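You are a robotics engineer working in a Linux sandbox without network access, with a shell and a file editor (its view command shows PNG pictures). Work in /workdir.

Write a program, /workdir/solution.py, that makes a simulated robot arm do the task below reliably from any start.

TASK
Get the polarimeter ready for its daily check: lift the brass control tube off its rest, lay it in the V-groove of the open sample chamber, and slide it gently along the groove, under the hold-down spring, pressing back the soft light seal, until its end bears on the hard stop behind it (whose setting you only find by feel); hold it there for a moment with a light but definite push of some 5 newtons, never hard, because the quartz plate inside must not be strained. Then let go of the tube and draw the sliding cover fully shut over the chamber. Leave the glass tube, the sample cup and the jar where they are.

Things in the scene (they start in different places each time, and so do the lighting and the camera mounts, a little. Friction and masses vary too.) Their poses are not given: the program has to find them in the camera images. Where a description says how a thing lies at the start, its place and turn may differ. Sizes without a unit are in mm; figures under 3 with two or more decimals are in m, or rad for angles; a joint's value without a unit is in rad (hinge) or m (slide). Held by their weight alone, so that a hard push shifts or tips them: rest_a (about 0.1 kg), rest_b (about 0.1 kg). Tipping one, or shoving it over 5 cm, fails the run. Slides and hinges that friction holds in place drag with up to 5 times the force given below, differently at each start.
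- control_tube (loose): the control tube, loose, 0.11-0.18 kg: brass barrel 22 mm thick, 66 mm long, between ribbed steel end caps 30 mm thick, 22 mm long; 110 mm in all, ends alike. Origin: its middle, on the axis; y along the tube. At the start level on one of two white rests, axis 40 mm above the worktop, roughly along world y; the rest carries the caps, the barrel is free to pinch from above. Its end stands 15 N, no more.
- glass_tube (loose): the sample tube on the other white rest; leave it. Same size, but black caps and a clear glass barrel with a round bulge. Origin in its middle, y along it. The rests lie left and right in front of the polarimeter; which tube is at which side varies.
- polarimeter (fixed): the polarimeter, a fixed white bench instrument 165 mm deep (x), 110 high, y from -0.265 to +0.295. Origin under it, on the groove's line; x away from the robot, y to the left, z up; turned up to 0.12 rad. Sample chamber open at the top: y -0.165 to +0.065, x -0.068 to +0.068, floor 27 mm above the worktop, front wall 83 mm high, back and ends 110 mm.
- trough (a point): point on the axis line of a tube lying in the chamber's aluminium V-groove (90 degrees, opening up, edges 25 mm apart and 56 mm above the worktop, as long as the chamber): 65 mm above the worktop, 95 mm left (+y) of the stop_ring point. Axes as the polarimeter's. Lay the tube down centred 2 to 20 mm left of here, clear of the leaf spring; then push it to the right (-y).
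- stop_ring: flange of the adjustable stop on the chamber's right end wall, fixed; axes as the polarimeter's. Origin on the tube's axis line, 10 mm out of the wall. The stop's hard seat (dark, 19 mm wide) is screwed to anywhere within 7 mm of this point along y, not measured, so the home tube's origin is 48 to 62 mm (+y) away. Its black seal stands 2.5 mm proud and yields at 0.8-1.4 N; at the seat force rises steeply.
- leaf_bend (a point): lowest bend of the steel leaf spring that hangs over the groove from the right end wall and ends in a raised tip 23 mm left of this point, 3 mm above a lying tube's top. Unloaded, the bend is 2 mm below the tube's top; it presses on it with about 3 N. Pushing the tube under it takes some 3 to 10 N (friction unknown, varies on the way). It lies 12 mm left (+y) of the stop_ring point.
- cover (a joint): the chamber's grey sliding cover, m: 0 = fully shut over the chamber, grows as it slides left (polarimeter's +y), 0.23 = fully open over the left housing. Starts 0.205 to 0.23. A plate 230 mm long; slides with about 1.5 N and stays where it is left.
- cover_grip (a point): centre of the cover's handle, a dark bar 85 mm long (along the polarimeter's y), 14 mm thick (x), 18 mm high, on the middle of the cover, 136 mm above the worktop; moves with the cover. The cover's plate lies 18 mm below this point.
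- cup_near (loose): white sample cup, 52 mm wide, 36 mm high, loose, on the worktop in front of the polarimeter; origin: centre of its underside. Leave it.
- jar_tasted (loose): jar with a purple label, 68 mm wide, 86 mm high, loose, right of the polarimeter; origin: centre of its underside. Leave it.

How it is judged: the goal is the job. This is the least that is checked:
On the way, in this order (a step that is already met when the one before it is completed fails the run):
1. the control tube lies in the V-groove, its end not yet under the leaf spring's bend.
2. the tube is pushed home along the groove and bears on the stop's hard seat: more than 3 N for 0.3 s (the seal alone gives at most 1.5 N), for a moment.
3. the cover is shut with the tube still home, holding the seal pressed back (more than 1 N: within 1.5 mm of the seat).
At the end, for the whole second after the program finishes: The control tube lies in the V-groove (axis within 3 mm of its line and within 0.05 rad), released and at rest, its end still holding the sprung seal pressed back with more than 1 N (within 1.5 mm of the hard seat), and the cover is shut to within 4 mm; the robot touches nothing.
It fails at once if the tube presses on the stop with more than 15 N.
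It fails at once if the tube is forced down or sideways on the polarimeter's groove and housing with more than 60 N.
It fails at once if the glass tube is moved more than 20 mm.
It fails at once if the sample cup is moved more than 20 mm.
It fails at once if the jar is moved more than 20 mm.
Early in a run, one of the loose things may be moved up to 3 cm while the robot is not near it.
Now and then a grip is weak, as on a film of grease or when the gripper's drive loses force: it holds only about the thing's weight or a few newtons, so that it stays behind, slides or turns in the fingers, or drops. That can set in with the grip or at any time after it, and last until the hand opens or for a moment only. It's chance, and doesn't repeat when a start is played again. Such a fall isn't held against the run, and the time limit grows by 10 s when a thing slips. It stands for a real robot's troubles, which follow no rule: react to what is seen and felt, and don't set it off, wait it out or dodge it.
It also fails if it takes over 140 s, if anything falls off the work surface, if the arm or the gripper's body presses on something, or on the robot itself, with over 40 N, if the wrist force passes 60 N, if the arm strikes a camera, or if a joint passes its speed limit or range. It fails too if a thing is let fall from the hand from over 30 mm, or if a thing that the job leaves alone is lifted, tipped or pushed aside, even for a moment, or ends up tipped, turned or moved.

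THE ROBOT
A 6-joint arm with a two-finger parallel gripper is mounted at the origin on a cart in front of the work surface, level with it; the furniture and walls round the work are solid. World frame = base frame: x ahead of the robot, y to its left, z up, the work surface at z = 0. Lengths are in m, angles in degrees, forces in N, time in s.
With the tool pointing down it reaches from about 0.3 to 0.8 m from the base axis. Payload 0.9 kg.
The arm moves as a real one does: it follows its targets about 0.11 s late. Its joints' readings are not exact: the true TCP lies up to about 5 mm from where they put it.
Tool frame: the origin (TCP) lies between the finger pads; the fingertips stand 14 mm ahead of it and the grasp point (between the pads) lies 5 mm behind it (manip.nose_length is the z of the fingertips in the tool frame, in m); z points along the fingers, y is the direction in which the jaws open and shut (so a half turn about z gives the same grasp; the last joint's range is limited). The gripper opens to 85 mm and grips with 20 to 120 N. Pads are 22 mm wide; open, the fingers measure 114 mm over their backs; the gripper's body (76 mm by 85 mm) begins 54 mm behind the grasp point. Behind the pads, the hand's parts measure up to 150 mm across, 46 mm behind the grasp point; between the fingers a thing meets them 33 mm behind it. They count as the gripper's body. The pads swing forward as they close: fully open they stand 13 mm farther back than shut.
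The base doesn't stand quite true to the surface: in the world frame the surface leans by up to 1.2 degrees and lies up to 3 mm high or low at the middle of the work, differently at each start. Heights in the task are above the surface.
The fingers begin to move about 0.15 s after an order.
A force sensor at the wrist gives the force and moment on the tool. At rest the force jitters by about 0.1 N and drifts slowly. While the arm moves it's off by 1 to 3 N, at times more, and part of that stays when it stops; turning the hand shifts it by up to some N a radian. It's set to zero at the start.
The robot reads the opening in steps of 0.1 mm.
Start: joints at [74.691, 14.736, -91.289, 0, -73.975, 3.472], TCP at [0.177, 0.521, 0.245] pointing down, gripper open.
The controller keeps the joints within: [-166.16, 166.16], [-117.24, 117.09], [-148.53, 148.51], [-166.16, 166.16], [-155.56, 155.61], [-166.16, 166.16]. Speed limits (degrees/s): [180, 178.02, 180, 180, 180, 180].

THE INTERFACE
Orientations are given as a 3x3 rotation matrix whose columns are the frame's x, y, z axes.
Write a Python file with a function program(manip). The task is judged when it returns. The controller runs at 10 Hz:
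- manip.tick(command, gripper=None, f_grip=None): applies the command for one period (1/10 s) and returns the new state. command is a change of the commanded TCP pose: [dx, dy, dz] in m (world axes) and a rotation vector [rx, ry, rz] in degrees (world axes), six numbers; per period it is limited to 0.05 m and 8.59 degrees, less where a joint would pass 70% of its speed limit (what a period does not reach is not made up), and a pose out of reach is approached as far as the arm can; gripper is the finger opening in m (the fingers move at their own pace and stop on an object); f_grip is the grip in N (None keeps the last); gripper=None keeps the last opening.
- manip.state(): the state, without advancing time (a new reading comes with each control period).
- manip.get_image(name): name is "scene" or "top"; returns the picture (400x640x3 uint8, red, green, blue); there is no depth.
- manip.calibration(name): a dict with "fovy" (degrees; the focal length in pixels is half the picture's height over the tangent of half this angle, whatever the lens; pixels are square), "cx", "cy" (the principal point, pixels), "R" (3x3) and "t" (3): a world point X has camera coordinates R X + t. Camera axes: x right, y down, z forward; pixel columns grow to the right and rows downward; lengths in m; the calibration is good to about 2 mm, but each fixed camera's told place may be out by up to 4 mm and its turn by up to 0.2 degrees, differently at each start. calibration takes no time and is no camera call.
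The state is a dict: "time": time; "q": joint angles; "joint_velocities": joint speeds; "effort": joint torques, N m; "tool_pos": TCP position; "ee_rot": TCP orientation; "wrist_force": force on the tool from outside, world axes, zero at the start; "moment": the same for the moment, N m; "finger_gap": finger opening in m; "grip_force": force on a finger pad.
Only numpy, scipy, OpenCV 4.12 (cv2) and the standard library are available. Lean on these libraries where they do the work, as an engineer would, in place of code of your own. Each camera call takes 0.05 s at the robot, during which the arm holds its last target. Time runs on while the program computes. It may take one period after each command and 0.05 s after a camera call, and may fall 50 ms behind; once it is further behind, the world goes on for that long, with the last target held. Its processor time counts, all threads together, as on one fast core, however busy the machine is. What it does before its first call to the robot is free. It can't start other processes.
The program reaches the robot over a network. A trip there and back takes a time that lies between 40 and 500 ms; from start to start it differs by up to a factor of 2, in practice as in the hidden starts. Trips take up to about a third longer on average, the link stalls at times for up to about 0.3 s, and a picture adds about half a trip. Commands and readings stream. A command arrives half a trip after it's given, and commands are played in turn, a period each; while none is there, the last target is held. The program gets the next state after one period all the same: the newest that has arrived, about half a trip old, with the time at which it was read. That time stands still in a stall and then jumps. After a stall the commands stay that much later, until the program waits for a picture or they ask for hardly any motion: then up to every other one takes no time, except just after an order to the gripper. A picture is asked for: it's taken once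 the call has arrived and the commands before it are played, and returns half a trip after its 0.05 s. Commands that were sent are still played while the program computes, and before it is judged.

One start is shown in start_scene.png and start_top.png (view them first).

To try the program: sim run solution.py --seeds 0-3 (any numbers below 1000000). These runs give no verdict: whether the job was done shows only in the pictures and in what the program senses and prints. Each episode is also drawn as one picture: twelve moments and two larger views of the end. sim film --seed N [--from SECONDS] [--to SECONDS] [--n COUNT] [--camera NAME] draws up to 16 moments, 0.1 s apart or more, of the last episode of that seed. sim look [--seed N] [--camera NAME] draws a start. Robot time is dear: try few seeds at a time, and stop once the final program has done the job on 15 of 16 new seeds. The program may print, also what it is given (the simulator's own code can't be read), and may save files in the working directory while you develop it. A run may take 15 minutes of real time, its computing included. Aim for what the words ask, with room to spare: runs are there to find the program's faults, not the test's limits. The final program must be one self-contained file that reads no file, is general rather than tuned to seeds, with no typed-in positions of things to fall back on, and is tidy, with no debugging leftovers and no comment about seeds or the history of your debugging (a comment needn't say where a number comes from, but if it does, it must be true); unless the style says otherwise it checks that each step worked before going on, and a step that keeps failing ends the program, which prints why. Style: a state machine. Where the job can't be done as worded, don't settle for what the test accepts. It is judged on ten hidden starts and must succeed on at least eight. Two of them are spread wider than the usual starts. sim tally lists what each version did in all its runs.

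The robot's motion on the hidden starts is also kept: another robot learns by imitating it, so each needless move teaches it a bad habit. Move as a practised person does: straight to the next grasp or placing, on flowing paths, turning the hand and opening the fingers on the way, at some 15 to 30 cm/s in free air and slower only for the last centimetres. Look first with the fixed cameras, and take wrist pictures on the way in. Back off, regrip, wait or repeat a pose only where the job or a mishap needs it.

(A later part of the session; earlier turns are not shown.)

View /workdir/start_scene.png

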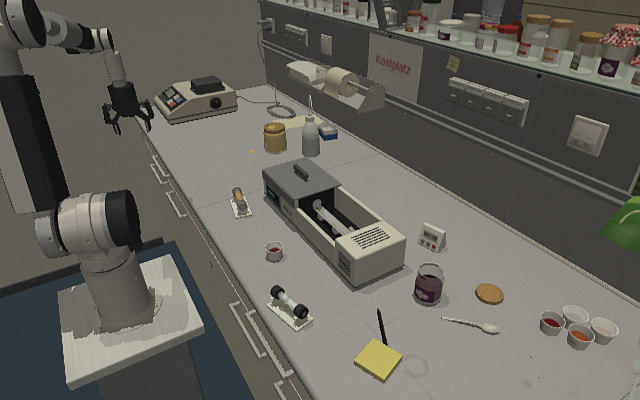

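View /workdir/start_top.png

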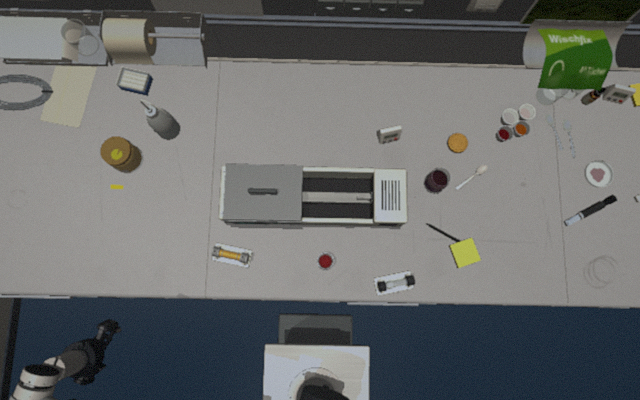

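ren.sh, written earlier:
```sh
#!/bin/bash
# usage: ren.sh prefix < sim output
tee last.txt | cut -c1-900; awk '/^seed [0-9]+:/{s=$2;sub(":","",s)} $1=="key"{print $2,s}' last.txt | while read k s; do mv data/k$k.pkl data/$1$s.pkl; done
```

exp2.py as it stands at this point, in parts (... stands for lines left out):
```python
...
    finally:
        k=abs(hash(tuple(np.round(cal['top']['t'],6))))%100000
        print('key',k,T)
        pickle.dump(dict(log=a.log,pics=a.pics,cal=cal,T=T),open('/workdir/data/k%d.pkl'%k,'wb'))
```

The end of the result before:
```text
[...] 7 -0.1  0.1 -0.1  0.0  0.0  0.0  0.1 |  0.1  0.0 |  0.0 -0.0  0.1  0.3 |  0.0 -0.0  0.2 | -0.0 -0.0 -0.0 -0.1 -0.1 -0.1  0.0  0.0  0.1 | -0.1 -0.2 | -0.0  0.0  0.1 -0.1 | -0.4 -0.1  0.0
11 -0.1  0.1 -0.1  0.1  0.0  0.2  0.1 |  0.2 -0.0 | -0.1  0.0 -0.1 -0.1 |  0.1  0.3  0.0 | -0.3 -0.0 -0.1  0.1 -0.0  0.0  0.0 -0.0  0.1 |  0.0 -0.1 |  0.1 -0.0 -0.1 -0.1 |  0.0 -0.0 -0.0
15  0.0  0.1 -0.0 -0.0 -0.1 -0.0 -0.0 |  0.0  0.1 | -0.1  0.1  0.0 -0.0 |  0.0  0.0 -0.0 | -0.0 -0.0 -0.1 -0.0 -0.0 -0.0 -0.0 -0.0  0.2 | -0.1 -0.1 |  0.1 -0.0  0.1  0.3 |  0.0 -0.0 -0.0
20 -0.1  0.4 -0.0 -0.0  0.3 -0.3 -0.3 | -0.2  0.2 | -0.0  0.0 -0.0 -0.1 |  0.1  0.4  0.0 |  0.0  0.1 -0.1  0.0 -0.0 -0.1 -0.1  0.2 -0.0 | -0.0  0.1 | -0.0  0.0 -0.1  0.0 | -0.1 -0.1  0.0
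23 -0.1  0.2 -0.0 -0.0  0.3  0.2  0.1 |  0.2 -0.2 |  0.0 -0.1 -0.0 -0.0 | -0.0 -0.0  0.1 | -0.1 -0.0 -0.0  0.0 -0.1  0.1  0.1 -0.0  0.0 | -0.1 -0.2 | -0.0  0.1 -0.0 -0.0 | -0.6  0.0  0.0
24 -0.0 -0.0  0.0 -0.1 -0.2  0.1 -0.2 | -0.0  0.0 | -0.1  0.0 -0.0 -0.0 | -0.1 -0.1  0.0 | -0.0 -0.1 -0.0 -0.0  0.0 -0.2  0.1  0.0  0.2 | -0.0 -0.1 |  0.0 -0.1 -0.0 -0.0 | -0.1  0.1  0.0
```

```bash
cd /workdir; cat > solution.py <<'E'
"""Seat the brass control tube in the polarimeter and shut the cover.

Edges of the polarimeter, the tube and the robot's own wrist are fitted in both
cameras at once, which puts everything in the frame of the arm's readings.  The
groove, the stop's seat and the end of the cover's travel are then found by feel.
Lengths are in m, angles in rad, forces in N.
"""
from collections import Counter, namedtuple

import cv2
import numpy as np
from scipy.ndimage import map_coordinates
from scipy.spatial.transform import Rotation

X, Y, Z = np.eye(3)
DT = 0.1
DOWN = np.column_stack([Y, X, -Z])      # fingers down, jaws opening along x

# The tube, and the heights of its axis above the worktop.
BARREL_HALF, CAP_LENGTH, CAP_RADIUS = 0.033, 0.022, 0.015
ON_WORKTOP, ON_REST, ON_FLOOR, IN_GROOVE = 0.015, 0.040, 0.042, 0.065

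# The polarimeter, in its own frame.
CHAMBER_RIGHT, CHAMBER_LEFT, CHAMBER_HALF = -0.165, 0.065, 0.068
LAY_Y, STOP_Y, STOP_RANGE, LEAF_TOUCH_Y = -0.050, -0.155, 0.007, -0.134
COVER_LENGTH, COVER_Z, HANDLE_Z = 0.230, 0.118, 0.136
SOLIDS = np.array([                     # lower and upper corners
    [[-0.088, 0.040, 0], [0.088, 0.295, 0.119]],        # left housing and cover
    [[-0.083, -0.265, 0], [0.083, -0.165, 0.110]],      # right housing
    [[-0.083, -0.165, 0], [-0.068, 0.065, 0.083]],      # front wall
    [[0.068, -0.165, 0], [0.083, 0.065, 0.110]],        # back wall
    [[-0.015, -0.165, 0.042], [0.015, 0.065, 0.056]],   # groove
    [[-0.068, -0.165, 0], [0.068, 0.065, 0.027]],       # chamber floor
    [[-2, -2, -1], [2, 2, 0]]])                         # worktop

# The hand.
PAD_HALF = 0.011
PINCH_DEPTH = 0.0055    # fingertips past the tube's axis; the groove's edges are at 9 mm
OPEN_GAP = 0.044
GUIDE_GAP = 0.0245      # frees the barrel, but not the caps
GRIP_TUBE, GRIP_HANDLE = 40, 25
SENSOR_LEVER = 0.186    # from the wrist sensor to the fingertips' contact
PUSH_OFFSET = CAP_LENGTH + PAD_HALF     # from the tube's end to the TCP that pushes its cap


class Failure(Exception):
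    """The job cannot be carried on."""


def turn(vector):
    return cv2.Rodrigues(np.asarray(vector, float))[0]


def rotation_between(start, end):
    return Rotation.from_matrix(end @ start.T).as_rotvec()


def unit(v):
    return v / np.linalg.norm(v, axis=-1, keepdims=True)


class Frame(namedtuple("Frame", "R origin")):
    def to_world(self, points):
        return np.asarray(points) @ self.R.T + self.origin

    def to_local(self, points):
        return (np.asarray(points) - self.origin) @ self.R


# ---------------------------------------------------------------- pictures

class Picture:
    """A camera picture with its calibration and the arm's state at that moment."""

    def __init__(self, manip, camera):
        cal = manip.calibration(camera)
        self.camera = camera
        self.rgb = manip.get_image(camera)
        self.state = manip.state()
        self.focal = len(self.rgb) / 2 / np.tan(np.radians(cal["fovy"]) / 2)
        self.centre = np.array([cal["cx"], cal["cy"]])
        self.R = np.array(cal["R"])
        self.eye = -self.R.T @ cal["t"]
        r, g, b = cv2.split(self.rgb.astype(np.float32))
        self.grey = (r + g + b) / 3
        self.yellow = 15 * (r + g - 2 * b) / np.sqrt(r + g + b + 30)

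    def project(self, points, error=np.zeros(6)):
        """Pixels of world points; error shifts and turns the camera."""
        q = (points - self.eye - error[:3]) @ (turn(error[3:]) @ self.R).T
        return self.centre + self.focal * q[..., :2] / q[..., 2:]

    def lift(self, pixels, height):
        """World points at the given height that show at these pixels."""
        rays = np.column_stack([(pixels - self.centre) / self.focal, np.ones(len(pixels))]) @ self.R
        return self.eye + rays * (height - self.eye[2]) / rays[:, 2:]


def sample(channel, pixels, order=1):
    return map_coordinates(channel, [pixels[..., 1], pixels[..., 0]],
                           order=order, prefilter=False, mode="nearest")


def find_polarimeter(top):
    """Rough (x, y, yaw): match the chamber's light and dark pattern in a plan view."""
    step = 0.004
    xs, ys = np.arange(0.2, 0.95, step), np.arange(-0.6, 0.5, step)
    grid = np.stack(np.meshgrid(xs, ys, 0.09, indexing="ij"), -1)[:, :, 0]
    plan = sample(top.grey, top.project(grid))
    u, v = np.mgrid[-28:29, -72:14] * step
    matches = []
    for yaw in np.arange(-0.26, 0.27, 0.02):
        x, y = abs(np.cos(yaw) * u + np.sin(yaw) * v), np.cos(yaw) * v - np.sin(yaw) * u
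        pattern = np.full(u.shape, 0.6, np.float32)
        pattern[(x < 0.0825) & (y > -0.265)] = 1
        pattern[(x > 0.015) & (x < CHAMBER_HALF) & (y > CHAMBER_RIGHT)] = 0.15
        _, score, _, (j, i) = cv2.minMaxLoc(cv2.matchTemplate(plan, pattern, cv2.TM_CCOEFF_NORMED))
        matches.append((score, xs[i] - u[0, 0], ys[j] - v[0, 0], yaw))
    score, *pose = max(matches)
    return pose if score > 0.5 else None


def find_barrel(top):
    """Rough (centre, yaw) of the brass-coloured patch within reach that has the barrel's size."""
    hsv = cv2.cvtColor(cv2.GaussianBlur(top.rgb, (0, 0), 0.7), cv2.COLOR_RGB2HSV)
    mask = cv2.inRange(hsv, (10, 85, 45), (32, 255, 255))
    mask = cv2.morphologyEx(mask, cv2.MORPH_CLOSE, np.ones((3, 3), np.uint8))
    _, labels, stats, _ = cv2.connectedComponentsWithStats(mask)
    areas = stats[:, cv2.CC_STAT_AREA]
    best, best_misfit = None, 0.025
    for label in np.flatnonzero((areas > 50) & (areas < 400)):
        points = top.lift(np.argwhere(labels == label)[:, ::-1], ON_REST)
        centre = points.mean(0)
        variances, axes = np.linalg.eigh(np.cov(points[:, :2].T))
        misfit = abs(np.sqrt(12 * variances) - [0.021, 2 * BARREL_HALF]).sum()
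        if misfit < best_misfit and np.hypot(*centre[:2]) < 0.82:
            along = axes[:, 1] * np.copysign(1, axes[1, 1])
            best, best_misfit = (centre, np.arctan2(-along[0], along[1])), misfit
    return best


def search_barrel(picture, centres, yaws):
    """The (centre, yaw) among these that shows brass inside the barrel and none around it."""
    best, best_contrast = None, 25
    for yaw in yaws:
        along = turn(yaw * Z) @ Y
        axes = np.array([unit(np.cross(along, picture.eye - centres.mean(0))), along]) / 1000
        inside = [(x, y) for x in (-5, 5) for y in (-27, -14, 0, 14, 27)]
        around = [(x, y) for x in (-16, 16) for y in (-22, 0, 22)] + [(0, -54), (0, 54)]
        means = [sample(picture.yellow, picture.project(centres[:, None] + spots @ axes)).mean(1)
                 for spots in (inside, around)]
        contrast = means[0] - means[1]
        if contrast.max() > best_contrast:
            best, best_contrast = (centres[contrast.argmax()], yaw), contrast.max()
    return best


# ------------------------------------------------------------- edge models
# An edge is (points, directions towards its brighter side) in its body's frame.
# The sizes are those at which the edges appear in the pictures.

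def line(start, end, bright, count=16):
    return np.linspace(start, end, count), np.tile(bright, (count, 1))


def arc(centre, axis, radius, towards, half_angle, bright=None, count=12):
    """The part of a circle that faces a point; brighter inside unless told otherwise."""
    side = unit(np.cross(axis, towards - centre))
    angles = np.linspace(-half_angle, half_angle, count)[:, None]
    radial = np.cos(angles) * np.cross(side, axis) + np.sin(angles) * side
    return centre + radius * radial, -radial if bright is None else np.tile(bright, (count, 1))


def flanks(start, end, radius, eye, dark):
    """The two outlines of a cylinder."""
    side = unit(np.cross(end - start, eye - start))
    return [line(start + radius * s, end + radius * s, s if dark else -s) for s in (side, -side)]


def chamber_edges(camera, eye):
    def along(x, z, bright, y0=-0.15, y1=0.03):
        return line([x, y0, z], [x, y1, z], bright, 30)

    def end_wall(y, z, x0, x1):
        return line([x0, y, z], [x1, y, z], -Y)

    back_rim = [along(0.068, 0.11, X), along(0.081, 0.11, -X)]
    if camera == "top":
        return back_rim + [
            along(-0.068, 0.083, -X, -0.11),                                    # front rim
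            along(0.016, 0.055, -X, -0.11), along(-0.016, 0.055, X, -0.11),     # groove
            end_wall(-0.1664, 0.108, -0.06, -0.025), end_wall(-0.1664, 0.108, 0.015, 0.055)]
    return back_rim + [
        along(-0.0693, 0.083, -X, -0.11),                                       # front rim
        along(0.0145, 0.056, -X, -0.07),                                        # groove
        end_wall(-0.1709, 0.11, -0.06, -0.04), end_wall(-0.1709, 0.11, -0.005, 0.06),
        along(0.068, 0.027, X, -0.04, 0.05),                                    # back wall's foot
        line([0.068, 0.064, 0.035], [0.068, 0.064, 0.085], X),                  # and its left end
        arc(np.array([0, 0.0596, IN_GROOVE]), Y, 0.0164, Z - X / 2, 1.4)]       # light port


def vent_edges(camera, eye):
    return [line([-0.038, y, 0.1105], [0.038, y, 0.1105], bright, 24)
            for y, bright in ((-0.1883, Y), (-0.2445, -Y))]


def barrel_edges(camera, eye):
    edges = flanks(-0.022 * Y, 0.022 * Y, 0.0094 if camera == "top" else 0.0104, eye, dark=False)
    for end in (Y, -Y):
        behind_cap = eye @ end > BARREL_HALF
        radius = CAP_RADIUS if behind_cap else 0.011
        reach = 0.0341 if behind_cap and camera == "scene" else 0.0324
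        edges.append(arc(reach * end, Y, radius, eye, 0.007 / radius, -end, 6))
    return edges


def wrist_edges(camera, eye):
    if camera == "scene":       # the gripper's black body and the grey neck on it
        return flanks(-0.12 * Z, -0.16 * Z, 0.0373, eye, dark=True) + [
            arc(-0.1596 * Z, Z, 0.0193, eye, 1.3, count=20)]
    drum = -0.288 * Z           # the fifth joint's drum: its black cap and dark ring
    return [arc(drum - 0.0799 * Y, Y, 0.031, eye, 0.9, Y),
            arc(drum - 0.0193 * Y, Y, 0.031, eye, 0.8, -Y),
            flanks(drum - 0.084 * Y, drum - 0.104 * Y, 0.031, eye, dark=True)[0]]


class Scene:
    """Least-squares estimate of the things' poses and of the cameras' and the arm's errors."""

    BOX, LEAN = slice(0, 4), slice(4, 6)    # polarimeter's x, y, z, yaw; worktop's lean
    TUBE = slice(6, 10)                     # x, y, height above the worktop, yaw
    ARM, ARM_TILT = slice(10, 13), slice(13, 15)
    CAMERA = {"top": slice(15, 21), "scene": slice(21, 27)}
    SPREAD = np.r_[1, 1, 0.003, 1, 0.012, 0.012, 1, 1, 1e-4, 1, [0.002] * 5,
                   ([0.003] * 3 + [0.002] * 3) * 2]

    def __init__(self, polarimeter, barrel):
        (x, y, yaw), (centre, tube_yaw) = polarimeter, barrel
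        self.p = np.zeros(len(self.SPREAD))
        self.p[self.BOX] = x, y, 0, yaw
        self.p[self.TUBE] = *centre[:2], ON_REST, tube_yaw

    @property
    def polarimeter(self):
        """The polarimeter's frame as the arm's readings put it."""
        R, origin = self._box_frame(self.p)
        return Frame(R, origin - self.p[self.ARM])

    @property
    def tube(self):
        """The tube's frame as the arm's readings put it."""
        R, origin = self._tube_frame(self.p)
        return Frame(R, origin - self.p[self.ARM])

    def calibrate(self, clear_views, wrist_views):
        """Fit everything; say whether the model then lies on the pictures' edges."""
        sightings = [(v, edges) for v in clear_views for edges in (chamber_edges, barrel_edges)]
        sightings += [(v, wrist_edges) for v in wrist_views]
        prior = self.p.copy()
        self._fit(sightings, prior, self.SPREAD, (5, 3))
        # The vent's slots look alike, so they join only once the fit is close.
        sightings += [(v, vent_edges) for v in clear_views]
        return self._fit(sightings, prior, self.SPREAD, (1.5, 1.2)) > 0.5

    def follow_tube(self, picture):
        """Find the tube near its last place; return how far it has moved, or None if it is gone."""
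        before = self.p[self.TUBE].copy()
        shifts = np.mgrid[-14:15, -14:15, 0:1].reshape(3, -1).T * 0.003
        found = search_barrel(picture, self._tube_frame(self.p).origin + shifts,
                              before[3] + np.linspace(-0.45, 0.45, 7))
        moved = None
        if found and self._fit_tube([picture], *found, before[2], 1e-4):
            moved = np.linalg.norm((self.p[self.TUBE] - before) * [1, 1, 1, BARREL_HALF])
            if moved > 0.003:
                return moved
            moved = 0.0
        self.p[self.TUBE] = before
        return moved

    def find_fallen_tube(self, top, side):
        """Find the tube at whatever height it lies; say whether that worked."""
        rough = find_barrel(top)
        if rough is None:
            return False
        centre, yaw = rough
        ray = (top.eye - centre) / (top.eye - centre)[2]
        box = self._box_frame(self.p)
        found = search_barrel(side, centre + np.arange(-0.035, 0.11, 0.002)[:, None] * ray, [yaw])
        if found and self._fit_tube([top, side], *found, box.to_local(found[0])[2], 0.01):
            return True
        # Hidden from the side: its place tells what it lies on.
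        x, y, _ = box.to_local(centre)
        height = ON_WORKTOP
        if abs(x) < CHAMBER_HALF and CHAMBER_RIGHT < y < CHAMBER_LEFT:
            height = IN_GROOVE if abs(x) < CAP_RADIUS else ON_FLOOR
        return self._fit_tube([top], centre + (height - ON_REST) * ray, yaw, height, 1e-4)

    def cover_opening(self, top):
        """Length of the dark floor that shows between the right end wall and the cover."""
        openings = np.arange(0, COVER_LENGTH + 0.001, 0.0005)
        xs = np.r_[-0.06:-0.03:0.003, 0.012:0.04:0.003]

        def brightness(offset):
            grid = np.stack(np.meshgrid(xs, CHAMBER_RIGHT + openings + offset, COVER_Z), -1)[:, :, 0]
            pixels = top.project(self._box_frame(self.p).to_world(grid), self.p[self.CAMERA["top"]])
            return np.median(sample(top.grey, pixels), axis=1)

        step = brightness(0.002) - brightness(-0.002)
        return openings[step.argmax()] if step.max() > 8 else 0.0

    def _box_frame(self, p):
        x, y, z, yaw = p[self.BOX]
        return Frame(turn([*p[self.LEAN], 0]) @ turn(yaw * Z), np.array([x, y, z]))

    def _tube_frame(self, p):
        x, y, height, yaw = p[self.TUBE]
        z = height - self._box_frame(p).to_local([x, y, 0])[2]
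        return Frame(turn([*p[self.LEAN], 0]) @ turn(yaw * Z), np.array([x, y, z]))

    def _frame(self, p, picture, edges):
        if edges is wrist_edges:
            s = picture.state
            R = turn([*p[self.ARM_TILT], 0]) @ s["ee_rot"] @ turn(-np.radians(s["q"][5]) * Z)
            return Frame(R, s["tool_pos"] + p[self.ARM])
        return self._tube_frame(p) if edges is barrel_edges else self._box_frame(p)

    def _fit_tube(self, pictures, centre, yaw, height, height_spread):
        self.p[self.TUBE] = *centre[:2], height, yaw
        spread = np.full(len(self.p), 1e-7)
        spread[self.TUBE] = 0.02, 0.02, height_spread, 0.3
        sightings = [(picture, barrel_edges) for picture in pictures]
        return self._fit(sightings, self.p.copy(), spread, (3, 2, 1.5)) > 0.55

    def _measure(self, picture, edges, reach):
        """Seek each edge within reach (pixels); return the Jacobian, residuals and weights."""
        model = edges(picture.camera, self._frame(self.p, picture, edges).to_local(picture.eye))
        points, bright = (np.vstack(part) for part in zip(*model))
        tangents = np.vstack([np.gradient(pts, axis=0) for pts, _ in model])
        counts = np.concatenate([np.full(len(pts), len(pts)) for pts, _ in model])

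        def project(p, local):
            world = self._frame(p, picture, edges).to_world(local)
            return picture.project(world, p[self.CAMERA[picture.camera]])

        pixels = project(self.p, points)
        normals = unit(project(self.p, points + tangents) - pixels)[:, ::-1] * [1, -1]
        normals *= np.sign(((project(self.p, points + bright / 1000) - pixels) * normals).sum(1))[:, None]
        offsets = np.arange(-reach - 0.5, reach + 0.51, 0.1)
        channel = picture.yellow if edges is barrel_edges else picture.grey
        profiles = sample(channel, pixels[:, None] + offsets[:, None] * normals[:, None], order=3)
        slopes = profiles[:, 10:] - profiles[:, :-10]
        peaks = slopes.argmax(1)
        trust = np.clip((slopes.max(1) - 2) / 8, 0, 1) * (peaks > 0) * (peaks < slopes.shape[1] - 1)
        jacobian = np.column_stack([((project(self.p + d, points) - pixels) * normals).sum(1)
                                    for d in 1e-5 * np.eye(len(self.p))]) / 1e-5
        return jacobian, -offsets[5:-5][peaks], (trust / 0.2) ** 2 / counts

    def _fit(self, sightings, prior, spread, reaches):
        """Robust Gauss-Newton steps; return the share of model points that lie on an edge."""
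        for reach in reaches:
            J, r, w = map(np.concatenate, zip(*(self._measure(*s, reach) for s in sightings)))
            step = np.zeros(len(self.p))
            for scale in np.maximum(0.5, reach / 2.0 ** np.arange(6)):
                robust = w / (1 + ((r + J @ step) / scale) ** 2)
                step = -np.linalg.solve((J.T * robust) @ J + np.diag(spread ** -2),
                                        J.T @ (robust * r) + (self.p - prior) / spread ** 2)
            self.p += step
        return np.mean((w > 0.2) & (abs(r + J @ step) < 0.7))


# ------------------------------------------------------------------ motion

def rounded_path(points, radius):
    """Dense points along a polyline whose corners are cut by parabolas."""
    u = np.linspace(0, 1, 40)[1:, None]
    path = [points[:1]]
    for before, corner, after in zip(points, points[1:], points[2:]):
        a, b = (corner + (q - corner) * min(0.5, radius / (np.linalg.norm(q - corner) + 1e-9))
                for q in (before, after))
        path.append((1 - u) * path[-1][-1] + u * a)
        path.append((1 - u) ** 2 * a + 2 * u * (1 - u) * corner + u ** 2 * b)
    path.append((1 - u) * path[-1][-1] + u * points[-1])
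    return np.vstack(path)


def path_times(path, speed, end_speed):
    """When each point is passed: brisk in the open, slower in bends and near the end."""
    acceleration = 0.7
    steps = np.diff(path, axis=0)
    lengths = np.linalg.norm(steps, axis=1) + 1e-9
    s = np.r_[0, np.cumsum(lengths)]
    bends = np.linalg.norm(np.diff(steps / lengths[:, None], axis=0), axis=1)
    curvature = np.where(np.minimum(lengths[1:], lengths[:-1]) > 1e-7,
                         2 * bends / (lengths[1:] + lengths[:-1]), 0)
    limit = np.r_[0, np.minimum(speed, np.sqrt(1.5 * acceleration / (curvature + 1e-9))), end_speed]
    limit = np.minimum(limit, 0.025 + 5 * (s[-1] - s))
    v = np.sqrt((limit ** 2 + 2 * acceleration * abs(s - s[:, None])).min(1))
    return np.r_[0, np.cumsum(2 * lengths / (v[1:] + v[:-1]))]


class Arm:
    """Keeps the commanded pose and the newest reading."""

    def __init__(self, manip):
        self.manip = manip
        self.state = manip.state()
        self.target, self.R = np.array(self.state["tool_pos"]), np.array(self.state["ee_rot"])
        self.order = (None, None)

    @property
    def position(self):
        return self.state["tool_pos"]

    @property
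    def gap(self):
        return self.state["finger_gap"]

    @property
    def load(self):
        """Force on the fingertips; its level part comes from the moment, which motion disturbs less."""
        return np.cross(Z, self.state["moment"]) / SENSOR_LEVER + self.state["wrist_force"] * Z

    def fingers(self, gap, force=None):
        """Order the fingers; the order leaves with the next step."""
        self.order = (gap, force)

    def step(self, shift=np.zeros(3), rotation=np.zeros(3)):
        self.state = self.manip.tick(np.r_[shift, np.degrees(rotation)], *self.order)
        self.target, self.R = self.target + shift, turn(rotation) @ self.R
        self.order = (None, None)

    def hold(self, seconds, until=lambda: False):
        """Keep still; say whether the condition was met in time."""
        for _ in range(round(seconds / DT)):
            self.step()
            if until():
                return True
        return False

    def move(self, points, R=None, speed=0.28, end_speed=0.0, turning=(0, 0.85), stop=lambda: False):
        """Flow through the points, turning to R in a part of the time; False if stopped early."""
        path = rounded_path(np.array([self.target, *points]), 0.06)
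        times = path_times(path, speed, end_speed)
        rotation = rotation_between(self.R, self.R if R is None else R)
        begin, end = turning
        count = int(max(times[-1], np.linalg.norm(rotation) / 0.8 / (end - begin)) / DT) + 1
        turned = 0.0
        for part in np.arange(1, count + 1) / count:
            goal = np.array([np.interp(part * times[-1], times, axis) for axis in path.T])
            u = np.clip((part - begin) / (end - begin), 0, 1)
            eased = u * u * (3 - 2 * u)
            self.step(goal - self.target, (eased - turned) * rotation)
            turned = eased
            if stop():
                return False
        return True

    def look(self, *cameras):
        """Take pictures; the pause also shows whether the arm fell short of its commands."""
        pictures = [Picture(self.manip, camera) for camera in cameras]
        self.state = self.manip.state()
        if abs(self.state["joint_velocities"]).max() < 0.7:
            if np.linalg.norm(self.target - self.position) > 0.003:
                self.target = np.array(self.position)
            if np.linalg.norm(rotation_between(self.R, self.state["ee_rot"])) > 0.02:
                self.R = np.array(self.state["ee_rot"])
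        return pictures

    def last_joint(self, position, R):
        """About where the last joint (degrees) would stand at this downward pose."""
        swing = np.arctan2(position[1], position[0]) - np.arctan2(self.position[1], self.position[0])
        return self.state["q"][5] + np.degrees(swing - rotation_between(self.state["ee_rot"], R)[2])

    def facing(self, position, R):
        """R or its half turn, which grips alike: the nearer one that the last joint allows."""
        return min((R, R @ turn(np.pi * Z)), key=lambda option: (
            abs(self.last_joint(position, option)) > 160,
            np.linalg.norm(rotation_between(self.R, option))))


def hand_clearance(hand, gap, polarimeter):
    """Least distance of the fingers and their knuckles from the instrument and the worktop."""
    heights = np.linspace(-0.014, 0.08, 32)
    backs = np.interp(heights, [-0.014, 0.022, 0.058, 0.08],
                      [gap / 2 + 0.013, gap / 2 + 0.016, 0.057 + gap / 5, 0.057 + gap / 5])
    outline = np.vstack([np.column_stack([backs, -heights]), [gap / 2, 0.014]])
    points = np.vstack([np.column_stack([np.full(len(outline), x), outline * [side, 1]])
                        for x in (-0.013, 0.013) for side in (-1, 1)])
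    local = polarimeter.to_local(hand.to_world(points))[:, None]
    return np.maximum(SOLIDS[:, 0] - local, local - SOLIDS[:, 1]).max(2).min()


# ----------------------------------------------------------- state machine

class Job:
    """Each state is a method that returns the next state, or None when the job is done."""

    TRIES = 4

    def __init__(self, manip):
        self.arm = Arm(manip)
        self.pinch_height = manip.nose_length - PINCH_DEPTH     # TCP above the tube's axis
        self.setbacks = Counter()
        self.scene = self.first_views = self.cover = None
        self.tare = np.zeros(3)
        self.pushes = []

    def run(self):
        state = self.survey
        while state:
            state = state()

    def setback(self, reason, state):
        """Go on with a recovery state, unless the same thing keeps going wrong."""
        self.setbacks[reason] += 1
        if self.setbacks[reason] >= self.TRIES:
            raise Failure(f"{reason} ({self.TRIES} times)")
        print(f"Recovering: {reason}.")
        return state

    # Helpers

    def force(self):
        """Force on the fingertips in the polarimeter's axes."""
        return (self.arm.load - self.tare) @ self.scene.polarimeter.R

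    def holds_barrel(self):
        return 0.0175 < self.arm.gap < 0.0235

    def holds_handle(self):
        return 0.009 < self.arm.gap < 0.017

    def close_fingers(self, force):
        """Shut the fingers and wait until they stand on something, or on each other."""
        start, gaps = self.arm.gap, {}

        def stopped():
            gaps[self.arm.state["time"]] = self.arm.gap
            steady = len(gaps) > 2 and np.ptp(list(gaps.values())[-3:]) < 0.0003
            return self.arm.gap < start - 0.003 and (steady or self.arm.state["grip_force"] > 0.7 * force)

        self.arm.fingers(0.0, force)
        self.arm.hold(2.5, stopped)

    def above(self, point, height):
        """The point over this one at no less than that height."""
        return np.array([point[0], point[1], max(point[2], height)])

    def plan_grasp(self):
        """Hand pose and opening for the barrel: upright and wide unless the instrument is too near."""
        tube, plans = self.scene.tube, []
        for gap in (OPEN_GAP, 0.036, 0.029):
            for tilt in np.radians(np.arange(-36, 37, 4)):
                R = tube.R @ turn(tilt * Y) @ DOWN
                hand = Frame(R, tube.origin - self.pinch_height * R[:, 2])
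                clearance = min(0.007, hand_clearance(hand, gap, self.scene.polarimeter))
                plans.append((clearance - 0.003 * abs(tilt) + 0.1 * gap, hand, gap))
        _, hand, gap = max(plans, key=lambda plan: plan[0])
        return Frame(self.arm.facing(hand.origin, hand.R), hand.origin), gap

    def hover_over_tube(self):
        hand, gap = self.plan_grasp()
        hover = hand.to_world(-0.085 * Z)
        away = (self.arm.target - hover) * [1, 1, 0]
        distance = np.linalg.norm(away)
        via = [self.above(hover + 0.05 * away / distance, 0.175)] if distance > 0.1 else []
        self.arm.fingers(gap)
        self.arm.move(via + [hover], hand.R)

    def clear_view(self):
        """Swing the arm to the left, beside its base, out of both cameras' way."""
        aside = np.array([0.23, 0.33, 0.22])
        self.arm.fingers(OPEN_GAP)
        self.arm.move([self.above(self.arm.target, 0.2), aside], self.arm.facing(aside, DOWN),
                      turning=(0.3, 1))

    # States

    def survey(self):
        self.first_views = top, _ = self.arm.look("top", "scene")
        polarimeter, barrel = find_polarimeter(top), find_barrel(top)
        if polarimeter is None or barrel is None:
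            return self.setback("the polarimeter or the brass tube is not in sight", self.survey)
        self.scene = Scene(polarimeter, barrel)
        return self.approach

    def approach(self):
        """Go over the tube, tie the cameras to the arm there, and see that the tube is still in place."""
        self.hover_over_tube()
        top, side = self.arm.look("top", "scene")
        if not self.scene.calibrate(self.first_views, [top, side]):
            self.clear_view()
            return self.setback("the pictures do not fit the polarimeter's shape", self.survey)
        self.cover = self.scene.cover_opening(self.first_views[0])
        if self.scene.follow_tube(side) is None:
            return self.setback("the tube is not where it was", self.seek_tube)
        return self.grasp

    def grasp(self):
        arm = self.arm
        hand, gap = self.plan_grasp()
        self.tare = arm.load
        arm.fingers(gap)
        if arm.move([hand.to_world(-0.04 * Z), hand.origin], hand.R, turning=(0, 0.6),
                    stop=lambda: self.force()[2] > 8):
            self.close_fingers(GRIP_TUBE)
            if self.holds_barrel():
                x, _, z = self.scene.polarimeter.to_local(self.scene.tube.origin)
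                return self.settle if np.hypot(x, z - IN_GROOVE) < 0.005 else self.carry
        arm.fingers(gap)
        arm.hold(0.3)
        arm.move([hand.to_world(-0.085 * Z)])
        return self.setback("the fingers missed the barrel", self.seek_tube)

    def carry(self):
        """Lift the tube and bring it in over the low front wall to just above the groove."""
        arm, box = self.arm, self.scene.polarimeter
        start = arm.target
        x, y, z = box.to_local(start)
        height = max(0.148 + self.pinch_height, z + 0.04)
        end = box.to_world([0, LAY_Y, IN_GROOVE + self.pinch_height + 0.004])
        path = [start + arm.R[:, 2] * (height - z) / arm.R[2, 2]]
        if x < -0.1 and y > CHAMBER_LEFT:       # keep in front of the cover's handle
            path.append(box.to_world([min(-0.05, x * 0.1 / (y - LAY_Y)), LAY_Y + 0.1, height]))
        path += [box.to_world([0, LAY_Y, height]), end]
        if arm.move(path, arm.facing(end, box.R @ DOWN), speed=0.25, turning=(0.2, 0.7),
                    stop=lambda: not self.holds_barrel()):
            return self.lay
        left_behind = np.linalg.norm(arm.position - start) < 0.05
        return self.setback("the tube slipped out", self.return_to_tube if left_behind else self.seek_tube)

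    def seek_tube(self):
        self.clear_view()
        if not self.scene.find_fallen_tube(*self.arm.look("top", "scene")):
            return self.setback("the tube is nowhere to be seen", self.seek_tube)
        return self.return_to_tube

    def return_to_tube(self):
        """Go over the tube again and, unless the chamber hides it, see that it lies still."""
        self.hover_over_tube()
        if abs(self.scene.polarimeter.to_local(self.scene.tube.origin)[0]) < CHAMBER_HALF:
            return self.grasp
        for _ in range(self.TRIES):
            moved = self.scene.follow_tube(*self.arm.look("scene"))
            if moved is None:
                break
            if moved == 0:
                return self.grasp
        return self.setback("the tube is not where it was", self.seek_tube)

    def lay(self):
        """Lower the tube until the groove takes its weight."""
        arm, box = self.arm, self.scene.polarimeter
        laid = IN_GROOVE + self.pinch_height
        hanging = []
        while box.to_local(arm.target)[2] > laid - 0.012:
            arm.step(-0.003 * DT * box.R[:, 2])
            if not self.holds_barrel():
                return self.setback("the tube slipped out", self.seek_tube)
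            lift = self.force()[2]
            if abs(arm.state["joint_velocities"]).max() < 1.5:
                hanging.append(lift)
                if lift > min(np.median(hanging), 0.5) + 2:
                    return self.settle
        raise Failure("the groove was not felt under the tube")

    def settle(self):
        """Ease the fingers, so that the groove and not the stiff arm lines the tube up."""
        arm, up = self.arm, self.scene.polarimeter.R[:, 2]
        arm.fingers(GUIDE_GAP)
        arm.step(((arm.position - arm.target) @ up + 0.001) * up)
        if not arm.hold(2, lambda: arm.gap > GUIDE_GAP - 0.001):
            return self.setback("the fingers did not ease", self.settle)
        if self.force()[2] > 2.5:       # the fingertips stand on the groove's edges
            arm.step(0.002 * up)
        return self.slide

    def push(self, distance):
        """One step along the groove, yielding to forces across it."""
        box = self.scene.polarimeter
        side, _, lift = self.force()
        give_x = 0.001 * np.clip(side - np.clip(side, -0.3, 0.3), -1, 1)
        give_z = 0.0005 * np.clip(lift - np.clip(lift, -2, 2), -2, 4)
        self.arm.step(box.R @ [give_x * DT, -distance, give_z * DT])
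        self.pushes.append((box.to_local(self.arm.position)[1] - PUSH_OFFSET, self.force()[1]))

    def slide(self):
        """Push the leading cap with the pads' edges: under the spring, then creeping to the seat."""
        arm, box = self.arm, self.scene.polarimeter
        while (end := box.to_local(arm.target)[1] - PUSH_OFFSET) > STOP_Y - STOP_RANGE - 0.012:
            self.push(DT * np.clip(1.2 * (end - STOP_Y - STOP_RANGE - 0.001), 0.0015, 0.025))
            if end < STOP_Y + STOP_RANGE and self.pushes[-1][1] - self.pushes[-8][1] > 2.2:
                return self.press
        raise Failure("the stop's seat was not felt")

    def press(self):
        self.arm.hold(2)
        return self.take_handle

    def take_handle(self):
        """Let go, swing over to the cover's handle and pinch it."""
        arm, box = self.arm, self.scene.polarimeter
        y = CHAMBER_RIGHT + COVER_LENGTH / 2 + self.cover
        grip = box.to_world([0, y, HANDLE_Z + 0.005])
        arm.fingers(0.04)
        arm.hold(0.3)
        clear = grip[2] + 0.045
        arm.move([self.above(arm.target, clear), self.above(grip, clear), grip],
                 arm.facing(grip, box.R @ DOWN))
        self.close_fingers(GRIP_HANDLE)
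        if not self.holds_handle():
            return self.setback("the fingers missed the cover's handle", self.seek_cover)
        return self.shut_cover

    def shut_cover(self):
        """Draw the cover almost shut, then ease it against its end."""
        arm, box = self.arm, self.scene.polarimeter
        right = -box.R[:, 1]
        shut = arm.target + self.cover * right
        arm.move([shut - 0.001 * right], speed=0.16, end_speed=0.005,
                 stop=lambda: not self.holds_handle() or self.force()[1] > 25)
        while self.holds_handle() and (arm.target - shut) @ right < 0.03:
            if self.force()[1] > 10:        # more than the slide ever drags
                if (arm.target - shut) @ right > -0.004:
                    return self.withdraw
                break
            arm.step(0.005 * DT * right)
        return self.setback("the cover's end was not felt", self.seek_cover)

    def seek_cover(self):
        self.arm.fingers(OPEN_GAP)
        self.arm.hold(0.3)
        self.clear_view()
        self.cover = self.scene.cover_opening(*self.arm.look("top"))
        return self.take_handle

    def withdraw(self):
        arm = self.arm
        arm.fingers(OPEN_GAP)
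        arm.step(arm.position - arm.target)
        arm.hold(0.2)
        arm.move([arm.target + 0.07 * Z])
        print("The control tube is seated and the cover is shut.")
        return None


def program(manip):
    try:
        Job(manip).run()
    except Failure as failure:
        print(f"Stopped: {failure}.")
E
cat > wrap.txt <<'E'

import pickle
class Spy:
    def __init__(s,m):s.m=m;s.nose_length=m.nose_length;s.log=[];s.pics=[];s.tag='';s.job=None;s.state=m.state;s.calibration=m.calibration;s.mem={}
    def get_image(s,n):
        i=s.m.get_image(n);s.pics.append((s.tag,n,i,s.m.state(),None));return i
    def tick(s,c,g=None,f=None):
        if 'fault' in globals():g,f=fault(s,g,f)
        st=s.m.tick(c,g,f);s.log.append(dict(st,tag=s.tag,cmd=s.job.arm.target+c[:3],tare=s.job.tare));return st
def program(m):
    s=Spy(m);j=s.job=Job(s);st=j.survey;T=[]
    try:
        while st:
            s.tag=st.__name__;T.append('%s@%.1f'%(s.tag,m.state()['time']));st=st()
    except Failure as e:print('Stopped',e)
    finally:
        cal={n:m.calibration(n) for n in('top','scene')};k=abs(hash(tuple(np.round(cal['top']['t'],6))))%100000
        print('key',k,' '.join(T),'cover',j.cover);s.tag='end';s.get_image('top');s.get_image('scene')
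        pickle.dump(dict(log=s.log,pics=s.pics,cal=cal,p=j.scene.p,box=tuple(j.scene.polarimeter),tube=tuple(j.scene.tube),cover=j.cover),open('/workdir/data/k%d.pkl'%k,'wb'))
E
cat > tr.py <<'E'
import pickle,sys,numpy as np
np.set_printoptions(precision=2,suppress=True,linewidth=200,floatmode='fixed',sign=' ')
d=pickle.load(open(sys.argv[1],'rb'));k=int(sys.argv[2]);tags=sys.argv[3:];R,o=d['box']
for i,l in enumerate(d['log']):
    if i%k==0 and (not tags or l['tag'] in tags):print(i,l['tag'][:6],'%.2f'%l['time'],(l['cmd']-o)@R*1e3,(l['tool_pos']-o)@R*1e3,l['wrist_force']@R,(np.cross([0,0,1],l['moment'])@R/.186)[:2],'%.3f %.1f %.0f'%(l['moment'][2],l['finger_gap']*1e3,l['grip_force']))
E
cat solution.py wrap.txt > dev.py; sim run dev.py --seeds 2 | ./ren.sh r; python3 tr.py data/r2.pkl 2 grasp lay settle slide press shut_cover withdraw
```

```text
seed 2: ran (35.02 s, 0.07 s of it while the program computed)
  peaks (forces smoothed over 0.04 s; joint_speed as a share of its limit): {'wrist_N': 35.84, 'joint_speed': 0.36}
  printed:
    The control tube is seated and the cover is shut.
    key 68089 survey@0.0 approach@1.2 grasp@6.0 carry@7.8 lay@9.6 settle@10.9 slide@11.7 press@21.4 take_handle@23.3 shut_cover@26.7 withdraw@30.6 cover 0.2095
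seed 2 drawn, picture: /workdir/pics/film_14_2.png
1 run
32 grasp 6.11 [-159.23 -162.54  130.32] [-159.98 -163.02  133.67] [-0.13  0.08  0.24] [-0.71 -0.07] 0.007 44.0 0
34 grasp 6.32 [-152.67 -156.38  108.04] [-159.99 -163.02  133.66] [-0.15  0.04  0.23] [-0.73 -0.11] -0.001 44.0 0
36 grasp 6.45 [-146.94 -151.00   72.50] [-159.99 -163.02  133.66] [-0.15  0.07  0.30] [-0.70 -0.06] 0.010 44.0 0
38 grasp 6.70 [-146.88 -150.94   54.98] [-156.99 -162.60  127.28] [ 0.07  0.51 -0.21] [-0.68 -0.09] 0.001 44.0 0
40 grasp 6.83 [-146.88 -150.94   48.49] [-152.08 -158.12  111.25] [ 1.17  0.12  0.72] [-0.39 -0.03] 0.000 44.0 0
42 grasp 7.07 [-146.88 -150.94   48.49] [-147.55 -151.28   71.74] [-0.07  0.78 -0.45] [-0.02  0.07] 0.004 44.0 0
44 grasp 7.28 [-146.88 -150.94   48.49] [-144.75 -151.72   56.87] [ 0.18 -0.58  0.79] [ 0.08 -0.02] -0.004 44.0 0
46 grasp 7.51 [-146.88 -150.94   48.49] [-146.02 -150.99   50.01] [ 0.24  0.09 -0.36] [-0.08 -0.00] -0.006 44.0 0
48 grasp 7.67 [-146.88 -150.94   48.49] [-146.49 -150.80   49.47] [-3.27  0.00  1.23] [-2.63 -0.03] -0.002 24.5 1
70 lay 9.88 [  0.00 -50.00  76.90] [  0.08 -49.44 114.80] [ 0.81  0.22 -2.08] [ 0.39  0.17] 0.002 20.2 39
72 lay 10.11 [  0.00 -50.00  76.30] [  0.23 -49.96  88.19] [ 0.36 -0.50 -2.10] [-0.03  0.09] 0.001 20.2 39
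74 lay 10.32 [  0.00 -50.00  75.70] [  0.26 -50.19  79.32] [ 0.25 -0.16 -2.23] [-0.02  0.08] -0.000 20.2 39
76 lay 10.53 [  0.00 -50.00  75.10] [  0.39 -50.21  78.01] [ 0.07 -0.07 -1.74] [-0.02  0.03] -0.003 20.2 39
78 lay 10.68 [  0.00 -50.00  74.50] [  0.22 -50.00  77.06] [ 0.28  0.16 -1.82] [-0.07  0.08] 0.006 20.2 39
80 lay 10.87 [  0.00 -50.00  73.90] [  0.08 -49.78  76.35] [-0.58 -0.15 -0.30] [-0.69 -0.11] -0.015 20.2 39
82 settle 11.03 [ -0.00 -50.00  77.26] [  0.00 -49.77  76.17] [-2.35 -0.27  3.57] [-2.45 -0.18] -0.022 20.2 40
84 settle 11.32 [ -0.00 -50.00  77.26] [ -0.09 -49.77  75.94] [-5.35  0.14  9.88] [-5.16  0.05] -0.006 20.2 40
86 settle 11.52 [ -0.00 -50.00  77.26] [ -0.12 -49.77  75.87] [-6.13  0.20 12.01] [-5.95  0.26] 0.004 20.2 41
88 settle 11.72 [ -0.00 -50.00  77.26] [ -0.11 -49.74  75.78] [ 0.10  0.02  0.01] [-0.79  0.00] -0.003 24.0 1
90 slide 11.90 [  0.03 -55.00  77.26] [ -0.11 -49.69  75.76] [ 0.14 -0.14  0.30] [-0.05 -0.04] -0.002 24.5 0
92 slide 12.08 [  0.10 -60.00  77.26] [ -0.33 -49.70  75.77] [ 0.24  0.02  0.06] [-0.02  0.00] 0.003 24.5 0
94 slide 12.30 [  0.18 -65.00  77.26] [ -0.32 -49.67  76.94] [ 0.25 -0.10  0.14] [-0.02 -0.05] 0.001 24.5 0
96 slide 12.50 [  0.26 -70.00  77.26] [ -0.45 -51.81  77.22] [ 0.35 -0.51 -0.13] [-0.04 -0.00] -0.001 24.5 0
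98 slide 12.64 [  0.34 -75.00  77.26] [ -0.66 -56.35  77.31] [-0.21 -0.17  0.51] [-0.04 -0.04] -0.003 24.5 0
100 slide 12.82 [  0.41 -80.00  77.26] [ -0.30 -61.56  77.84] [ 0.01  0.52  0.24] [ 0.02 -0.01] -0.002 24.5 0
102 slide 13.12 [  0.45 -85.00  77.26] [  0.14 -69.06  78.77] [-1.54  1.04  0.12] [-1.90  0.85] 0.001 24.5 1
104 slide 13.30 [  0.26 -90.00  77.26] [  0.59 -73.69  79.27] [-2.45  1.69  0.67] [-2.34  1.06] 0.007 24.5 1
106 slide 13.53 [  0.06 -95.00  77.26] [  0.45 -79.35  78.18] [-2.16  1.40  0.39] [-2.38  1.07] 0.007 24.5 1
108 slide 13.72 [ -0.14 -99.29  77.26] [  0.51 -83.06  77.87] [-2.07  1.16  0.20] [-2.28  1.19] 0.005 24.5 1
110 slide 13.88 [  -0.34 -102.61   77.26] [  0.36 -86.95  77.74] [-2.25  1.87 -0.30] [-2.25  1.66] -0.010 24.5 1
112 slide 14.09 [  -0.54 -105.18   77.26] [  0.21 -92.26  77.77] [-1.53  1.62  0.01] [-2.20  1.60] -0.014 24.5 1
114 slide 14.28 [  -0.74 -107.17   77.26] [  0.16 -96.70  77.84] [-1.84  1.39 -0.31] [-1.89  1.23] -0.006 24.5 1
116 slide 14.47 [  -0.90 -108.71   77.26] [  -0.00 -100.53   77.85] [-1.42  0.98 -0.05] [-1.48  0.98] -0.001 24.5 1
118 slide 14.71 [  -0.95 -109.90   77.26] [  -0.09 -103.90   77.93] [-0.42  0.88 -0.10] [-0.76  0.54] -0.000 24.5 0
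120 slide 14.90 [  -0.95 -110.83   77.26] [  -0.42 -106.08   77.86] [-0.54  0.78 -0.44] [-0.65  0.72] -0.006 24.5 1
122 slide 15.12 [  -0.85 -111.54   77.26] [  -0.52 -107.75   77.92] [ 0.26  2.02 -0.54] [ 0.55  1.77] -0.009 24.5 1
124 slide 15.29 [  -0.65 -112.10   77.26] [  -0.55 -108.91   78.02] [ 0.69  2.12 -0.47] [ 0.84  2.05] -0.017 24.5 1
126 slide 15.40 [  -0.45 -112.53   77.26] [  -0.55 -109.54   77.96] [ 0.81  2.59  0.33] [ 0.80  2.42] -0.022 24.5 1
128 slide 15.70 [  -0.25 -112.86   77.26] [  -0.64 -111.04   77.83] [ 1.17  2.80  0.14] [ 1.14  2.53] -0.025 24.5 1
130 slide 15.87 [  -0.05 -113.16   77.26] [  -0.62 -111.66   77.78] [ 0.64  3.19  0.26] [ 0.79  2.81] -0.025 24.5 1
132 slide 16.06 [   0.14 -113.46   77.26] [  -0.59 -112.05   77.75] [ 0.13  3.36  0.57] [ 0.17  2.96] -0.025 24.5 2
134 slide 16.31 [   0.20 -113.76   77.26] [  -0.51 -112.46   77.70] [-0.89  3.72  1.14] [-0.98  3.37] -0.036 24.5 2
136 slide 16.49 [   0.14 -114.06   77.26] [  -0.45 -112.72   77.67] [-1.93  3.77  1.36] [-2.14  3.59] -0.049 24.5 2
138 slide 16.73 [  -0.06 -114.36   77.26] [  -0.37 -113.04   77.63] [-3.41  4.32  1.91] [-3.50  4.16] -0.053 24.5 3
140 slide 16.79 [  -0.26 -114.66   77.26] [  -0.38 -113.12   77.61] [-3.16  4.53  1.94] [-3.34  4.37] -0.053 24.5 3
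142 slide 17.12 [  -0.46 -114.96   77.26] [  -0.39 -113.56   77.60] [-2.70  4.61  1.33] [-2.88  4.26] -0.058 24.5 3
144 slide 17.32 [  -0.66 -115.26   77.26] [  -0.42 -113.95   77.61] [-1.92  4.32  0.87] [-2.02  4.01] -0.042 24.5 2
146 slide 17.52 [  -0.80 -115.56   77.26] [  -0.47 -114.63   77.65] [-0.91  3.23 -0.06] [-1.03  3.12] -0.040 24.5 2
148 slide 17.73 [  -0.80 -115.86   77.26] [  -0.44 -114.84   77.64] [-1.89  3.45  0.29] [-2.00  3.38] -0.045 24.5 2
150 slide 17.91 [  -1.00 -116.16   77.26] [  -0.40 -115.08   77.64] [-3.06  3.71  0.91] [-3.13  3.59] -0.054 24.5 2
152 slide 18.02 [  -1.20 -116.46   77.26] [  -0.38 -115.25   77.64] [-3.62  3.73  1.11] [-3.70  3.76] -0.058 24.5 3
154 slide 18.30 [  -1.40 -116.76   77.26] [  -0.39 -115.56   77.64] [-3.34  3.92  1.03] [-3.52  3.66] -0.052 24.5 3
156 slide 18.46 [  -1.60 -117.06   77.26] [  -0.39 -115.90   77.65] [-3.30  3.91  0.97] [-3.56  3.61] -0.055 24.5 3
158 slide 18.71 [  -1.80 -117.36   77.27] [  -0.43 -116.16   77.52] [-2.81  4.65  2.76] [-3.10  4.27] -0.058 24.5 3
160 slide 18.92 [  -2.00 -117.66   77.31] [  -0.46 -116.45   77.39] [-2.20  4.62  2.62] [-2.39  4.19] -0.050 24.5 3
162 slide 18.97 [  -2.19 -117.96   77.34] [  -0.49 -116.54   77.30] [-1.55  4.67  2.60] [-1.87  4.05] -0.041 24.5 3
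164 slide 19.30 [  -2.17 -118.26   77.36] [  -1.02 -117.29   77.56] [ 1.19  2.89 -0.98] [ 1.15  2.69] -0.008 24.5 1
166 slide 19.41 [  -1.97 -118.56   77.36] [  -1.22 -117.42   77.70] [ 1.07  2.94 -1.23] [ 1.14  2.76] -0.013 24.5 1
168 slide 19.71 [  -1.77 -118.86   77.36] [  -1.62 -117.88   77.93] [ 1.36  2.80 -1.00] [ 1.35  2.78] -0.001 24.5 1
170 slide 19.88 [  -1.57 -119.16   77.36] [  -1.67 -118.03   77.95] [ 1.29  3.03 -1.02] [ 1.28  2.82] -0.006 24.5 1
172 slide 20.12 [  -1.37 -119.46   77.36] [  -2.09 -118.30   77.97] [ 1.76  3.19 -0.46] [ 1.67  2.98] 0.001 24.5 1
174 slide 20.20 [  -1.17 -119.76   77.36] [  -2.19 -118.41   77.97] [ 1.82  3.34 -0.42] [ 1.70  3.06] 0.007 24.5 2
176 slide 20.52 [  -0.97 -120.06   77.36] [  -2.47 -118.83   78.00] [ 1.59  3.02 -0.83] [ 1.71  3.01] 0.012 24.5 1
178 slide 20.71 [  -0.81 -120.36   77.36] [  -2.32 -119.15   78.45] [-0.37  2.79 -1.51] [-0.65  2.57] -0.002 24.5 1
180 slide 20.88 [  -0.84 -120.66   77.36] [  -1.73 -119.38   78.62] [-1.98  3.33  0.78] [-1.90  3.34] -0.018 24.5 2
182 slide 20.99 [  -1.03 -120.96   77.36] [  -1.37 -119.45   78.46] [-1.57  3.96  1.23] [-1.73  3.83] -0.039 24.5 2
184 slide 21.32 [  -1.17 -121.26   77.36] [  -0.92 -119.97   78.08] [-1.60  4.42  2.02] [-1.72  4.02] -0.052 24.5 2
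186 press 21.52 [  -1.24 -121.41   77.36] [  -0.92 -120.32   78.04] [-1.25  5.12  2.01] [-1.42  4.85] -0.050 24.5 2
188 press 21.71 [  -1.24 -121.41   77.36] [  -0.94 -120.59   78.05] [-0.86  5.12  1.99] [-0.99  4.88] -0.048 24.5 3
190 press 21.91 [  -1.24 -121.41   77.36] [  -0.97 -120.89   78.06] [-0.35  4.96  1.71] [-0.53  4.91] -0.040 24.5 2
192 press 22.03 [  -1.24 -121.41   77.36] [  -0.99 -121.00   78.06] [-0.12  4.97  1.59] [-0.32  4.88] -0.037 24.5 2
194 press 22.18 [  -1.24 -121.41   77.36] [  -1.00 -121.07   78.06] [ 0.02  5.00  1.67] [-0.19  4.92] -0.039 24.5 2
196 press 22.48 [  -1.24 -121.41   77.36] [  -0.98 -121.13   78.06] [-0.32  4.69  1.50] [-0.50  4.56] -0.043 24.5 2
198 press 22.70 [  -1.24 -121.41   77.36] [  -0.93 -121.14   78.04] [-1.32  4.82  1.84] [-1.51  4.73] -0.043 24.5 2
200 press 22.91 [  -1.24 -121.41   77.36] [  -0.91 -121.14   78.04] [-1.81  4.88  1.80] [-1.94  4.72] -0.057 24.5 2
202 press 23.07 [  -1.24 -121.41   77.36] [  -0.91 -121.14   78.04] [-1.70  4.94  1.83] [-1.90  4.76] -0.058 24.5 2
204 press 23.24 [  -1.24 -121.41   77.36] [  -0.91 -121.14   78.04] [-1.78  4.93  1.85] [-1.92  4.78] -0.053 24.5 2
240 shut_c 26.89 [ -0.00 145.98 141.00] [   0.02  159.35  141.99] [-3.75 -1.51  8.88] [-4.21 -1.20] -0.091 13.3 28
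242 shut_c 27.10 [   0.00  115.32  141.00] [   0.02  159.35  142.00] [-3.72 -1.45  8.86] [-4.21 -1.22] -0.092 13.3 28
244 shut_c 27.30 [   0.00   84.03  141.00] [   0.02  159.35  141.99] [-3.76 -1.53  8.83] [-4.21 -1.24] -0.087 13.3 28
246 shut_c 27.51 [   0.00   52.75  141.00] [ -0.00 155.04 141.94] [-5.77  8.78 19.12] [-6.30  8.20] -0.283 13.3 29
248 shut_c 27.69 [   0.00   21.46  141.00] [ -0.20 130.39 142.04] [-6.87  8.11 19.27] [-7.23  8.32] -0.293 13.3 29
250 shut_c 27.92 [  0.00  -9.83 141.00] [ -0.46  94.62 142.18] [-9.05  8.49 20.73] [-9.04  8.39] -0.271 13.3 29
252 shut_c 28.12 [  0.00 -36.22 141.00] [ -0.69  63.16 142.31] [-11.07   7.97  24.09] [-10.43   8.54] -0.273 13.3 30
254 shut_c 28.29 [  0.00 -46.23 141.00] [ -0.87  35.63 142.43] [-11.52   7.86  25.45] [-11.60   8.60] -0.270 13.3 30
256 shut_c 28.52 [  0.00 -49.50 141.00] [ -1.10   0.27 142.59] [-12.56   9.04  27.28] [-12.96   8.73] -0.260 13.3 30
258 shut_c 28.68 [ -0.00 -50.50 141.00] [ -1.24 -24.19 142.69] [-14.57   8.18  29.84] [-15.39   8.41] -0.228 13.3 30
260 shut_c 28.88 [ -0.00 -51.50 141.00] [ -1.36 -40.26 142.76] [-15.98   7.77  28.95] [-15.95   7.82] -0.179 13.3 30
262 shut_c 29.06 [ -0.00 -52.50 141.00] [ -1.41 -44.84 142.80] [-14.23   6.85  26.46] [-14.27   7.70] -0.208 13.3 30
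264 shut_c 29.28 [ -0.00 -53.50 141.00] [ -1.42 -46.11 142.81] [-13.84   7.30  25.31] [-13.62   7.72] -0.228 13.3 30
266 shut_c 29.51 [ -0.00 -54.50 141.00] [ -1.44 -47.19 142.82] [-13.21   7.39  24.63] [-13.05   7.74] -0.233 13.3 30
268 shut_c 29.69 [ -0.00 -55.50 141.00] [ -1.44 -48.10 142.83] [-12.85   7.43  23.68] [-12.53   7.72] -0.235 13.3 30
270 shut_c 29.93 [ -0.00 -56.50 141.00] [ -1.45 -49.22 142.84] [-12.76   6.93  22.70] [-12.43   7.76] -0.239 13.3 29
272 shut_c 30.08 [ -0.00 -57.50 141.00] [ -1.46 -50.01 142.85] [-12.68   7.08  22.28] [-12.42   7.71] -0.236 13.3 29
274 shut_c 30.17 [ -0.00 -58.50 141.00] [ -1.46 -50.43 142.85] [-12.63   7.40  22.17] [-12.30   7.75] -0.230 13.3 29
276 shut_c 30.52 [ -0.00 -59.50 141.00] [ -1.47 -52.22 142.87] [-12.54   7.38  20.81] [-12.24   7.74] -0.227 13.3 29
278 withdr 30.63 [ -1.48 -52.36 142.86] [ -1.48 -52.37 142.86] [-12.52   9.95  21.71] [-12.22  10.30] -0.233 13.3 29
280 withdr 30.85 [ -1.48 -52.36 142.86] [ -1.48 -52.40 142.84] [-12.34  13.15  24.29] [-12.23  13.28] -0.241 13.3 30
282 withdr 31.07 [ -1.48 -52.11 156.14] [ -1.49 -52.44 142.83] [-12.28  16.32  26.89] [-12.29  16.26] -0.239 13.3 30
284 withdr 31.29 [ -1.49 -51.47 189.70] [ -1.49 -52.45 142.82] [-11.79  16.83  27.97] [-11.84  16.89] -0.223 13.3 30
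286 withdr 31.52 [ -1.50 -51.14 207.21] [ -1.66 -51.84 141.14] [ 0.12 -0.01  0.03] [-0.03 -0.07] 0.003 36.6 0
288 withdr 31.63 [ -1.50 -51.03 212.85] [ -1.53 -51.82 141.92] [ 0.56 -0.23 -0.21] [ 0.18 -0.04] -0.002 44.0 0
```

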